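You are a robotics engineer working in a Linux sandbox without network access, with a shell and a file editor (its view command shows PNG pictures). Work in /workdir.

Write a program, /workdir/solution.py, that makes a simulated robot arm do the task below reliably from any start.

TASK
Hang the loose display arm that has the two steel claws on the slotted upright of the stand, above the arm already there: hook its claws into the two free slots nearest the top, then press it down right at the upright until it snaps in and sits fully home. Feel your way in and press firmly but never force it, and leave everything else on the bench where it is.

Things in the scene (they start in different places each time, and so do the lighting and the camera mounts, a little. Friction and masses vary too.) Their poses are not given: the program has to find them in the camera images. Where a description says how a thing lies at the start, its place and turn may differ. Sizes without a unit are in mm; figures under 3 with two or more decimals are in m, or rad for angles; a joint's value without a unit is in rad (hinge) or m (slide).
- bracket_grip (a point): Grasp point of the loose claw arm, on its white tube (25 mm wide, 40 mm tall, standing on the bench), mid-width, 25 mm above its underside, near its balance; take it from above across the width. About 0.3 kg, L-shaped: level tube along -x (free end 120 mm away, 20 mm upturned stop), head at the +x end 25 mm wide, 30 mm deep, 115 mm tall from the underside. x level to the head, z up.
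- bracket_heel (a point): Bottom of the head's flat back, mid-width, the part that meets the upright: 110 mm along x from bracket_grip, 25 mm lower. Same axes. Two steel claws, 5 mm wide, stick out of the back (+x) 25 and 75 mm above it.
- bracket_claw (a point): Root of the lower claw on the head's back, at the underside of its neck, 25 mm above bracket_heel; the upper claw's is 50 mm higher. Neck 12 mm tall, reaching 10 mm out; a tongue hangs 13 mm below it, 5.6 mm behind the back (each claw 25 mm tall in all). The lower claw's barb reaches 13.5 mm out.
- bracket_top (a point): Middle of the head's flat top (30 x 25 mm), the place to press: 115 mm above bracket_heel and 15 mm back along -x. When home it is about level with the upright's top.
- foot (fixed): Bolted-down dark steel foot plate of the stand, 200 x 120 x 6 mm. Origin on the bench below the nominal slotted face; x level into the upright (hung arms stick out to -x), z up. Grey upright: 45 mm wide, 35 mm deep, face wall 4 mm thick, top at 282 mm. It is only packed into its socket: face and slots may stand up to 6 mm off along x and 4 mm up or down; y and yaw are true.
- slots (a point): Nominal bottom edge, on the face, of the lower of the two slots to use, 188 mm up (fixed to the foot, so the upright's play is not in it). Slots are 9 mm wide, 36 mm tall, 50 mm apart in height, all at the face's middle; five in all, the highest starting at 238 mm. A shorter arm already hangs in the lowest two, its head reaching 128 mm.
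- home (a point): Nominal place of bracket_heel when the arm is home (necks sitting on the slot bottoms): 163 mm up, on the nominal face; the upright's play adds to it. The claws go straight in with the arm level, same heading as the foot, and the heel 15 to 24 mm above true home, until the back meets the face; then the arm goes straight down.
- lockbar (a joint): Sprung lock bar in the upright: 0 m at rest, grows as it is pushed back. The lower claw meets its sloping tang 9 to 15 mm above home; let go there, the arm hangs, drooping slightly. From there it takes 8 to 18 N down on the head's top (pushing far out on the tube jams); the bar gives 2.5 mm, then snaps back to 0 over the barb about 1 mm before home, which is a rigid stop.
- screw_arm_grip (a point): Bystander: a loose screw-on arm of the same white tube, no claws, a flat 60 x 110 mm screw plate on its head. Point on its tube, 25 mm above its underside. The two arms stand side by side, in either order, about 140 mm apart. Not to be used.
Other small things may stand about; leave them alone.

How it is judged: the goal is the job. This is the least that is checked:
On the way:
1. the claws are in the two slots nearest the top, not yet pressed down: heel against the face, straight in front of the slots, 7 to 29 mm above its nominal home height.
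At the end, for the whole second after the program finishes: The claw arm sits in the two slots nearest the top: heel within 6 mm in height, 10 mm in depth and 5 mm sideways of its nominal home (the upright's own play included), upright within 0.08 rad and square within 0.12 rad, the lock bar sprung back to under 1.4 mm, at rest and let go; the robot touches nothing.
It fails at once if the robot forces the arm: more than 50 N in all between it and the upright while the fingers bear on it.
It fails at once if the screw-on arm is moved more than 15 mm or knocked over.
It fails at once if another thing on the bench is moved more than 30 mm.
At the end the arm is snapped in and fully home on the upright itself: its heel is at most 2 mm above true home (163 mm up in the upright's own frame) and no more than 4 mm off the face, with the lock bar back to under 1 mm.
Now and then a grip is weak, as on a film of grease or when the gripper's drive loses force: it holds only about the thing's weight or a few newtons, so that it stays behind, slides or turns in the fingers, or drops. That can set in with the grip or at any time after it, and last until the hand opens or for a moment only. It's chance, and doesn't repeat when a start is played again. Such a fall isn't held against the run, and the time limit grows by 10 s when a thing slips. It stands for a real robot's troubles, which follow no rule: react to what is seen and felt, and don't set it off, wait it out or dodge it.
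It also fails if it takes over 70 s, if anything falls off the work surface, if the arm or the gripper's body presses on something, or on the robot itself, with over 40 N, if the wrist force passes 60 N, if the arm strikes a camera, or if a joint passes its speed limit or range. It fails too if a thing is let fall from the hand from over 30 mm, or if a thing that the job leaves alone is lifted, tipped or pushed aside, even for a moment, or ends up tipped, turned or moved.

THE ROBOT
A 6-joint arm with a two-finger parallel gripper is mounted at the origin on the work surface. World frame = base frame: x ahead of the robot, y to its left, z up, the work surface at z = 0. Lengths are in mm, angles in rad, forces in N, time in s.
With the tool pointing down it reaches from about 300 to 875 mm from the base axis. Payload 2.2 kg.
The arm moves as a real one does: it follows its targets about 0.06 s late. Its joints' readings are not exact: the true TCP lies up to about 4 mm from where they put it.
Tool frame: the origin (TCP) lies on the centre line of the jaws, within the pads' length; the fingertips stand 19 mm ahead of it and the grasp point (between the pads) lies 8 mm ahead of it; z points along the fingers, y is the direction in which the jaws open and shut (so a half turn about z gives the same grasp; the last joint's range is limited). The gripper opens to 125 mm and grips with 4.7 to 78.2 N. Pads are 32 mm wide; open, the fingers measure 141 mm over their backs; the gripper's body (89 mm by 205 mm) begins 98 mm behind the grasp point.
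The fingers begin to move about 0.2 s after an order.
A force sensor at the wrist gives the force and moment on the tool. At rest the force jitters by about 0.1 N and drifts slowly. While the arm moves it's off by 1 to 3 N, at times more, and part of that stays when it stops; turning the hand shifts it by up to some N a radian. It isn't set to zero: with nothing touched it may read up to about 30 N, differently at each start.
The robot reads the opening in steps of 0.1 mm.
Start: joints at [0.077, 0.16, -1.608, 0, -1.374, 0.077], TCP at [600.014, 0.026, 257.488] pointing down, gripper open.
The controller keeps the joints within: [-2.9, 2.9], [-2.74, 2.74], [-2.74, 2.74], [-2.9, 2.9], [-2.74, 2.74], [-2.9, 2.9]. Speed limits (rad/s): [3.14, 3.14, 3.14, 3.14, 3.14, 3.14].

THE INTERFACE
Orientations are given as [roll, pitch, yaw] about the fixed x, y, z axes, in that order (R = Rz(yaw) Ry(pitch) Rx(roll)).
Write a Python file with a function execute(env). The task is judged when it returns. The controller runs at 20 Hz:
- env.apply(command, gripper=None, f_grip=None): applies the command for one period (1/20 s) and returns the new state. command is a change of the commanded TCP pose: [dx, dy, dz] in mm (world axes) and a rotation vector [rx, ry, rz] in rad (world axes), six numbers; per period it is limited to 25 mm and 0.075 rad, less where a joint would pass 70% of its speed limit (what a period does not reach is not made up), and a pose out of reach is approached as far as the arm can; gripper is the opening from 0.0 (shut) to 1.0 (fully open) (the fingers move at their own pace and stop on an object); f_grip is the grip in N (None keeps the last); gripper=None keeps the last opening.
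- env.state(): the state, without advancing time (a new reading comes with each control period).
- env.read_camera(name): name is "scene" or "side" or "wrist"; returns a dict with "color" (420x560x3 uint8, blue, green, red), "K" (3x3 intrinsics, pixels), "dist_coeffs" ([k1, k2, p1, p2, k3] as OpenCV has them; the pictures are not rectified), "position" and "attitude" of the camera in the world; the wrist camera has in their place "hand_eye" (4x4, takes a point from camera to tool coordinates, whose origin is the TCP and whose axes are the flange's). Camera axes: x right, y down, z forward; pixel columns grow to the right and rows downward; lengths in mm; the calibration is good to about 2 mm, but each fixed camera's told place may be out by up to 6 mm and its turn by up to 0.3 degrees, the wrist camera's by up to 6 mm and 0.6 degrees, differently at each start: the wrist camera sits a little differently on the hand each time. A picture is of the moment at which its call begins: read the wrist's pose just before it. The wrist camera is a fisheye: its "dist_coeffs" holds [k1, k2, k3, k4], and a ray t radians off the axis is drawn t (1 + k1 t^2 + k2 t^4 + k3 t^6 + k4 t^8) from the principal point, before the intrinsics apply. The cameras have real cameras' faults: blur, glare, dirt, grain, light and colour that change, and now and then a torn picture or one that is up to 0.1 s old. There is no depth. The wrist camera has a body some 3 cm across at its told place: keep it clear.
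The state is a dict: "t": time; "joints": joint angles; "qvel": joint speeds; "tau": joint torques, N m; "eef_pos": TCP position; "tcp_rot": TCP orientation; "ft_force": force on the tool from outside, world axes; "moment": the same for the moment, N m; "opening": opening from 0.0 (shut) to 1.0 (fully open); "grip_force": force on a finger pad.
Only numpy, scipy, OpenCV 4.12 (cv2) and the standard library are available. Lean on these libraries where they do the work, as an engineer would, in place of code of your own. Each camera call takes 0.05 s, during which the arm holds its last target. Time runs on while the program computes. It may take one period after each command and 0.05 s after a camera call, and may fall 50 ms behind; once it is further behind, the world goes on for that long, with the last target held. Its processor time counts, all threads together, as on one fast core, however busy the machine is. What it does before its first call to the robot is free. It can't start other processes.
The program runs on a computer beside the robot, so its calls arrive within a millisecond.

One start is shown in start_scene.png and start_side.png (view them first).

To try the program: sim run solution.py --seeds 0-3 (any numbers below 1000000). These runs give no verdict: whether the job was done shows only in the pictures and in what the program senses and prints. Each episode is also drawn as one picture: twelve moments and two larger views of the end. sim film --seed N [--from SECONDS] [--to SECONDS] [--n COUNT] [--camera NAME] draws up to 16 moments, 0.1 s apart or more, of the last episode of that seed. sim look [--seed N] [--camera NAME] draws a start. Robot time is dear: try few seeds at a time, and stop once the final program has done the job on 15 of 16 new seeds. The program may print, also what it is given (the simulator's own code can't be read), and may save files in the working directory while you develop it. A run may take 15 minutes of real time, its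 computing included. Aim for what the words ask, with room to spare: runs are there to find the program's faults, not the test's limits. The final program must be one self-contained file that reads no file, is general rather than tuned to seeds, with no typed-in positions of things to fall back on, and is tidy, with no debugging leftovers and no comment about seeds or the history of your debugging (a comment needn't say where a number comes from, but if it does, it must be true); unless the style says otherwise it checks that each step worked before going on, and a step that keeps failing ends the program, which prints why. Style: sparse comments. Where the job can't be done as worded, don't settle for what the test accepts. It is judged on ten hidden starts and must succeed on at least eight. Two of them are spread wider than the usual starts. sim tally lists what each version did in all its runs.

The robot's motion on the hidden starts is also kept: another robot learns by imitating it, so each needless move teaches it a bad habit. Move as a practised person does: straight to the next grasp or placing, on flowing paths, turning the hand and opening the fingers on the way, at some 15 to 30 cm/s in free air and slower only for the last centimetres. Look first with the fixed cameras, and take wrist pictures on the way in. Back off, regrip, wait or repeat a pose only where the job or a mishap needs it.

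View /workdir/start_scene.png

View /workdir/start_side.png

```bash
cd /workdir; ls -la; sim --help; sim run --help; sim look --help; sim film --help; nproc; python3 -c "import cv2,scipy,numpy;print(cv2.__version__,scipy.__version__,numpy.__version__)"
```

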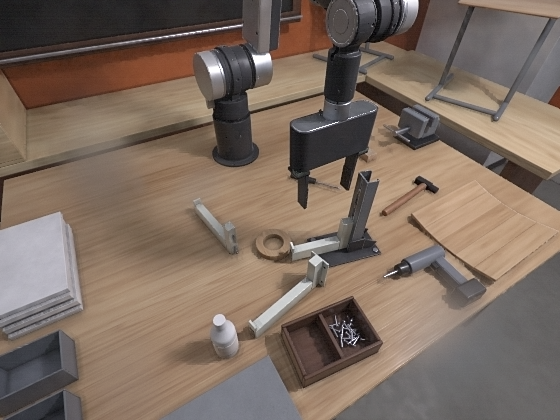

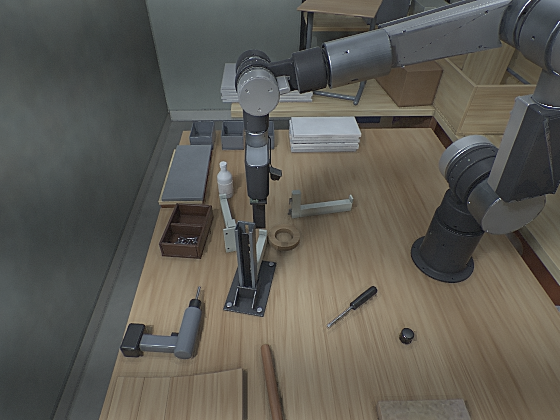

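```text
total 676
drwxr-xr-x  3 agent agent   4096 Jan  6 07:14 .
drwxr-xr-x 23 root  root    4096 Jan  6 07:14 ..
drwxr-xr-x  2 agent agent   4096 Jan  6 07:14 pics
-rw-r--r--  1 agent agent 342110 Jan  1  1970 start_scene.png
-rw-r--r--  1 agent agent 335683 Jan  1  1970 start_side.png
usage: sim [-h] {run,look,film,tally} ...

positional arguments:
  {run,look,film,tally}

options:
  -h, --help            show this help message and exit
usage: sim run [-h] [--seeds SEEDS] [--film] program

positional arguments:
  program

options:
  -h, --help     show this help message and exit
  --seeds SEEDS
  --film
usage: sim look [-h] [--seed SEED] [--camera CAMERA]

options:
  -h, --help       show this help message and exit
  --seed SEED
  --camera CAMERA
usage: sim film [-h] [--seed SEED] [--from START] [--to STOP] [--n N]
                [--camera CAMERA]

options:
  -h, --help       show this help message and exit
  --seed SEED
  --from START
  --to STOP
  --n N
  --camera CAMERA
4
4.12.0 1.16.1 2.3.5
```

```bash
cd /workdir; mkdir -p d; cat > cap.py <<'E'
import pickle, numpy as np, cv2, time, os, glob
def execute(env):
    s=env.state()
    out={'s':s}
    for n in ('scene','side','wrist'):
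        out[n]=[env.read_camera(n) for _ in range(2)]
    k=len(glob.glob('/workdir/d/cap*.pkl'))
    pickle.dump(out,open(f'/workdir/d/cap{k}.pkl','wb'))
    if k==0:
        print(s)
    for n in ('scene','side','wrist'):
        print(n,{a:np.round(b,3).tolist() for a,b in out[n][0].items() if a!='color'})
E
sim run cap.py --seeds 0-3; ls pics d; sim tally
```

```text
seed 0: ran (1.6 s)
  peaks (forces smoothed over 0.04 s; joint_speed as a share of its limit): {'wrist_N': 0.12, 'joint_speed': 0.0}
  printed:
    scene {'K': [[305.083, 0.0, 279.792], [0.0, 305.083, 209.792], [0.0, 0.0, 1.0]], 'dist_coeffs': [0.0, 0.0, 0.0, 0.0, 0.0], 'position': [1018.454, -364.906, 802.988], 'attitude': [-2.432, -0.003, 1.042]}
    side {'K': [[361.521, 0.0, 279.5], [0.0, 361.521, 209.5], [0.0, 0.0, 1.0]], 'dist_coeffs': [-0.0, 0.0, 0.0, 0.0, 0.0], 'position': [573.373, 755.057, 902.718], 'attitude': [-2.319, -0.016, 3.102]}
    wrist {'K': [[133.438, 0.0, 280.375], [0.0, 133.175, 207.444], [0.0, 0.0, 1.0]], 'dist_coeffs': [0.101, -0.018, 0.0, 0.0], 'hand_eye': [[-0.001, -0.977, -0.211, 67.605], [1.0, -0.001, -0.0, -8.568], [0.0, -0.211, 0.977, -186.389], [0.0, 0.0, 0.0, 1.0]]}
seed 1: ran (1.6 s)
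  peaks (forces smoothed over 0.04 s; joint_speed as a share of its limit): {'wrist_N': 0.12, 'joint_speed': 0.0}
  printed:
    scene {'K': [[305.083, 0.0, 279.792], [0.0, 305.083, 209.792], [0.0, 0.0, 1.0]], 'dist_coeffs': [0.0, 0.0, 0.0, 0.0, 0.0], 'position': [1021.656, -388.577, 766.172], 'attitude': [-2.392, -0.006, 1.004]}
    side {'K': [[361.521, 0.0, 279.5], [0.0, 361.521, 209.5], [0.0, 0.0, 1.0]], 'dist_coeffs': [-0.0, 0.0, 0.0, 0.0, 0.0], 'position': [572.581, 769.725, 918.211], 'attitude': [-2.326, 0.016, 3.068]}
    wrist {'K': [[133.438, 0.0, 280.375], [0.0, 133.175, 207.444], [0.0, 0.0, 1.0]], 'dist_coeffs': [0.101, -0.018, 0.0, 0.0], 'hand_eye': [[-0.001, -0.977, -0.211, 67.605], [1.0, -0.001, -0.0, -8.565], [0.0, -0.211, 0.977, -186.391], [0.0, 0.0, 0.0, 1.0]]}
seed 2: ran (1.6 s)
  peaks (forces smoothed over 0.04 s; joint_speed as a share of its limit): {'wrist_N': 0.12, 'joint_speed': 0.0}
  printed:
    {'t': 0.0, 'joints': array([ 0.07674734,  0.16013099, -1.61811201,  0.00240926, -1.37393625,
            0.07670451]), 'qvel': array([-0.0006285 , -0.00063278,  0.0006057 ,  0.00110242,  0.00113602,
           -0.00188453]), 'tau': array([ 4.97214408e-03, -4.40767185e+01,  3.02154964e+01, -1.80647319e+00,
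           -5.12865050e-02, -3.83778660e-03]), 'eef_pos': array([5.94851158e+02, 5.44898993e-01, 2.51846496e+02]), 'tcp_rot': array([-3.14005317e+00,  1.07366918e-02, -4.32640529e-04]), 'ft_force': array([ -0.37821331,  -3.6388008 , -14.20464193]), 'moment': array([ 0.24616194, -0.02240949,  0.00073136]), 'grip_force': 0.0, 'opening': 1.0001599488163784}
    scene {'K': [[305.083, 0.0, 279.792], [0.0, 305.083, 209.792], [0.0, 0.0, 1.0]], 'dist_coeffs': [0.0, 0.0, 0.0, 0.0, 0.0], 'position': [1037.164, -357.362, 787.837], 'attitude': [-2.429, 0.016, 1.056]}
    side {'K': [[361.521, 0.0, 279.5], [0.0, 361.521, 209.5], [0.0, 0.0, 1.0]], 'dist_coeffs': [-0.0, 0.0, 0.0, 0.0, 0.0], 'position': [569.635, 772.8, 940.412], 'attitude': [-2.33, -0.003, 3.11]}
    wrist {'K': [[133.438, 0.0, 280.375], [0.0, 133.175, 207.444], [0.0, 0.0, 1.0]], 'dist_coeffs': [0.101, -0.018, 0.0, 0.0], 'hand_eye': [[-0.001, -0.977, -0.211, 67.603], [1.0, -0.001, -0.0, -8.561], [0.0, -0.211, 0.977, -186.395], [0.0, 0.0, 0.0, 1.0]]}
seed 3: ran (1.6 s)
  peaks (forces smoothed over 0.04 s; joint_speed as a share of its limit): {'wrist_N': 0.12, 'joint_speed': 0.0}
  printed:
    scene {'K': [[305.083, 0.0, 279.792], [0.0, 305.083, 209.792], [0.0, 0.0, 1.0]], 'dist_coeffs': [0.0, 0.0, 0.0, 0.0, 0.0], 'position': [1036.986, -374.19, 790.033], 'attitude': [-2.425, 0.005, 1.044]}
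    side {'K': [[361.521, 0.0, 279.5], [0.0, 361.521, 209.5], [0.0, 0.0, 1.0]], 'dist_coeffs': [-0.0, 0.0, 0.0, 0.0, 0.0], 'position': [552.919, 778.911, 903.413], 'attitude': [-2.291, -0.006, 3.101]}
    wrist {'K': [[133.438, 0.0, 280.375], [0.0, 133.175, 207.444], [0.0, 0.0, 1.0]], 'dist_coeffs': [0.101, -0.018, 0.0, 0.0], 'hand_eye': [[-0.001, -0.977, -0.211, 67.604], [1.0, -0.001, -0.0, -8.566], [0.0, -0.211, 0.977, -186.39], [0.0, 0.0, 0.0, 1.0]]}
4 run
d:
cap0.pkl
cap1.pkl
cap2.pkl
cap3.pkl

pics:
version 1, cap.py: 4 runs, on seeds 0-3; peak wrist force 0 N, highest fall 0 mm, largest shift of a thing to be left alone 0 mm
The program as it stands hasn't run.
```

```bash
cd /workdir; cat > v.py <<'E'
import pickle,cv2,numpy as np
rows=[]
for k in range(4):
    d=pickle.load(open(f'd/cap{k}.pkl','rb'))
    print(d['scene'][0]['position'],d['s']['eef_pos'])
    rows.append(np.hstack([d[n][0]['color'] for n in ('scene','side','wrist')]))
cv2.imwrite('d/v.png',np.vstack(rows))
E
python3 v.py; for s in 4 5 6 7 8 9 10 11; do sim look --seed $s; done; ls pics
```

View /workdir/d/v.png

```text
[1037.16391589 -357.36248663  787.836503  ] [5.94851158e+02 5.44898993e-01 2.51846496e+02]
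[1036.98638039 -374.1902462   790.03255039] [5.94853182e+02 5.42237010e-01 2.51844565e+02]
[1018.45422836 -364.90643314  802.98840788] [5.94854552e+02 5.38965758e-01 2.51850829e+02]
[1021.65611754 -388.57667015  766.1723972 ] [5.94851770e+02 5.39789729e-01 2.51845266e+02]
picture: /workdir/pics/look_1.png
picture: /workdir/pics/look_2.png
picture: /workdir/pics/look_3.png
picture: /workdir/pics/look_4.png
picture: /workdir/pics/look_5.png
picture: /workdir/pics/look_6.png
picture: /workdir/pics/look_7.png
picture: /workdir/pics/look_8.png
look_1.png
look_2.png
look_3.png
look_4.png
look_5.png
look_6.png
look_7.png
look_8.png
```

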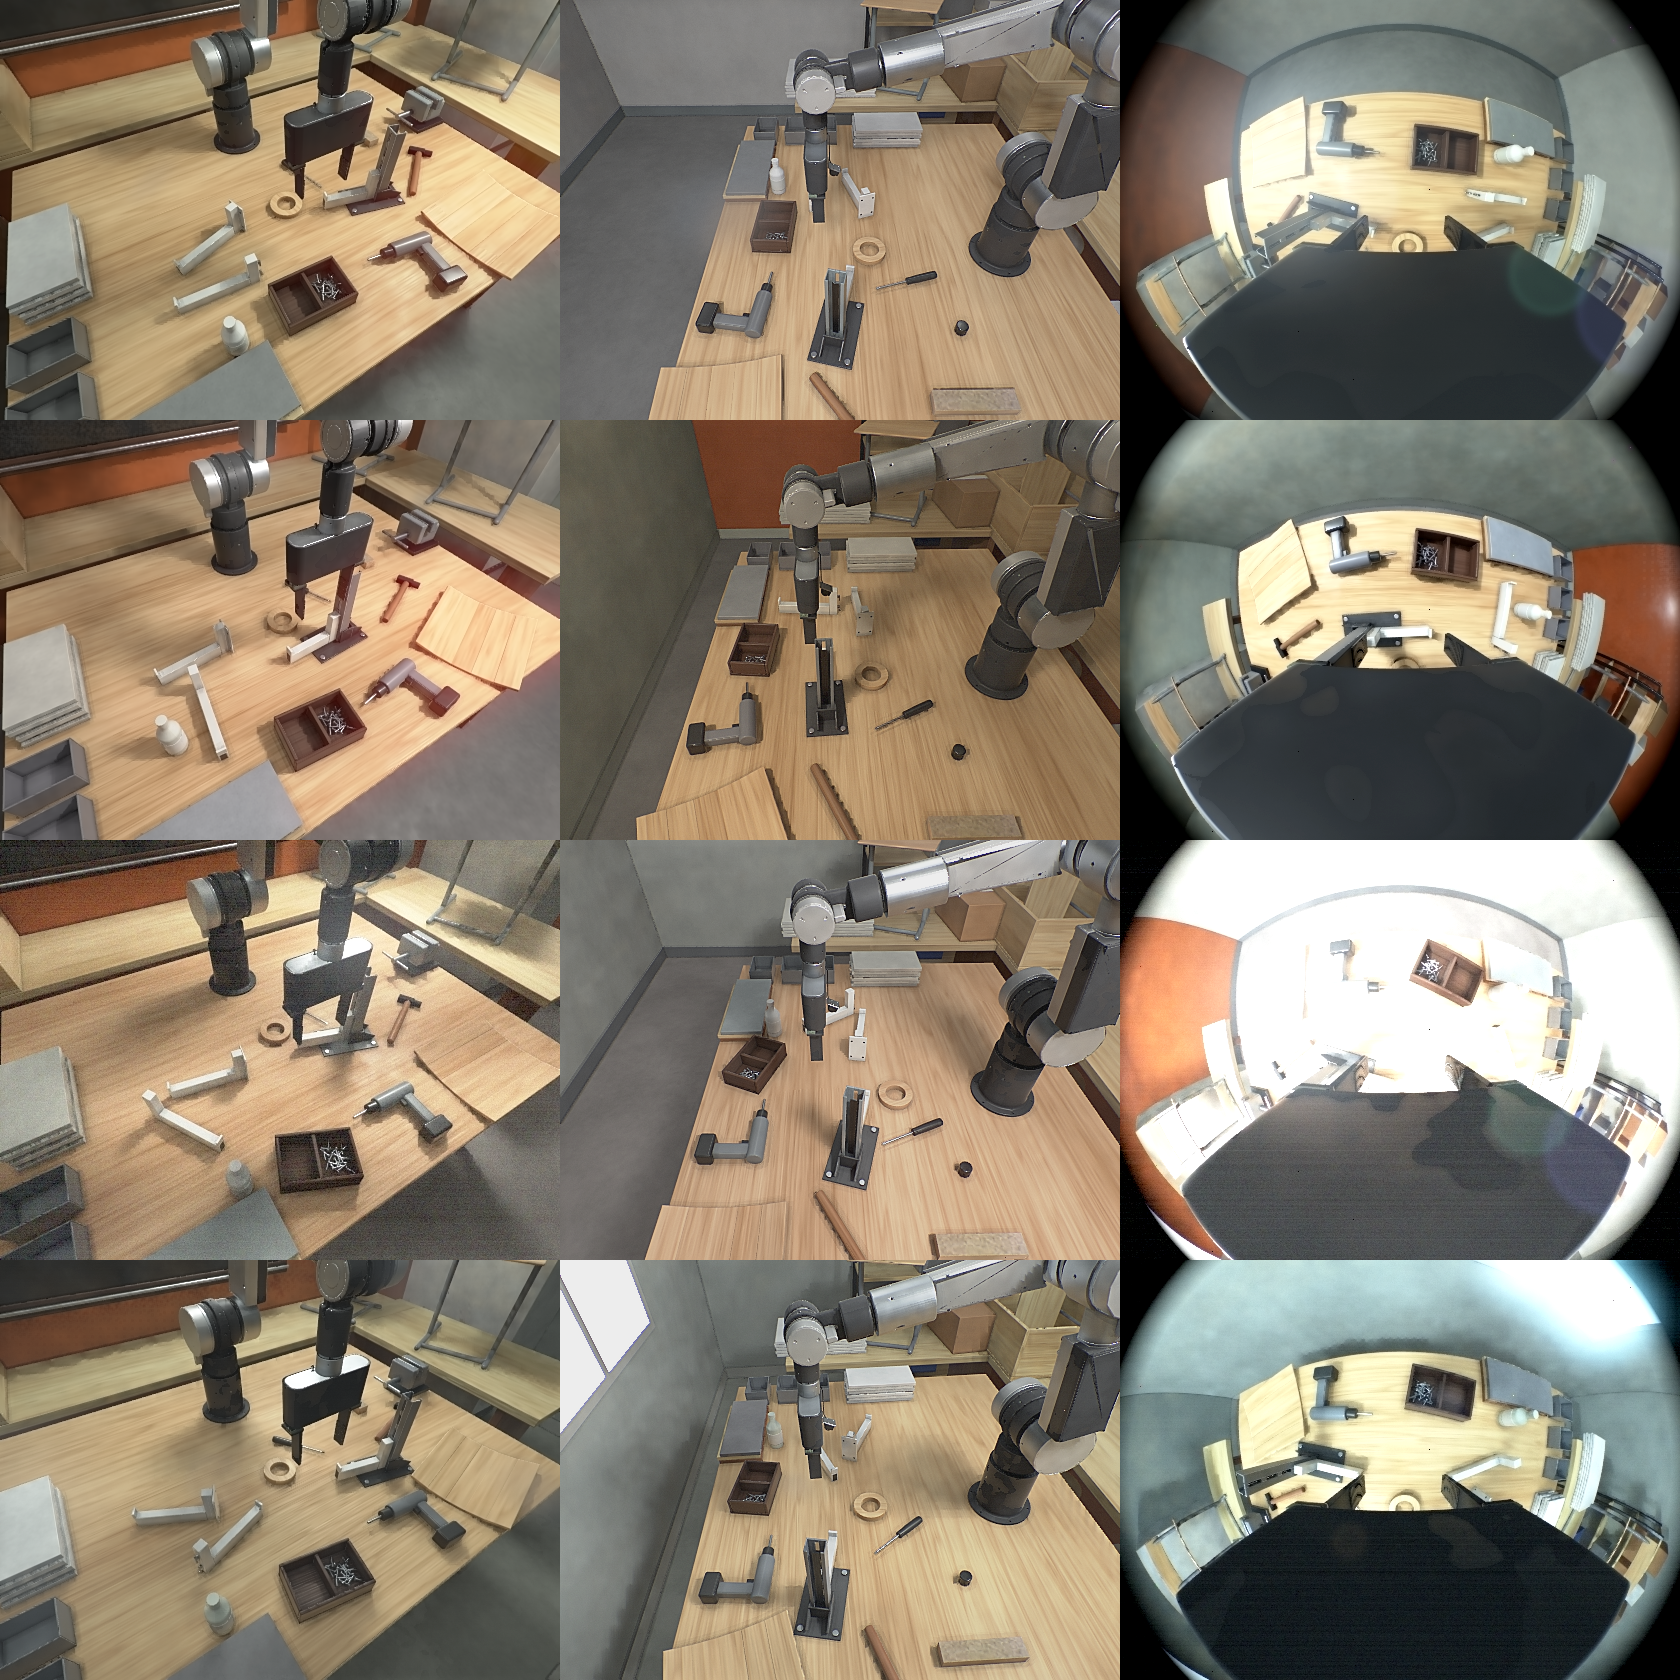

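```bash
cd /workdir; python3 -c "
import cv2,numpy as np
im=[cv2.imread(f'pics/look_{i}.png') for i in range(1,9)]
print(im[0].shape)
im=[cv2.resize(i,(560,420)) if i.shape[1]<900 else i for i in im]
cv2.imwrite('d/v.png',np.vstack([np.hstack(im[i:i+3] if i<6 else im[6:]+[im[0]*0]) for i in (0,3,6)]))
import pickle
r=[]
for k,(x,y) in enumerate([(140,190),(120,180),(110,190),(120,200)]):
    d=pickle.load(open(f'd/cap{k}.pkl','rb'))
    r.append(cv2.resize(d['scene'][0]['color'][y:y+150,x:x+160],None,fx=5,fy=5,interpolation=cv2.INTER_CUBIC))
cv2.imwrite('d/v2.png',np.vstack([np.hstack(r[:2]),np.hstack(r[2:])]))
"
```

View /workdir/d/v.png

View /workdir/d/v2.png

```text
(420, 560, 3)
```

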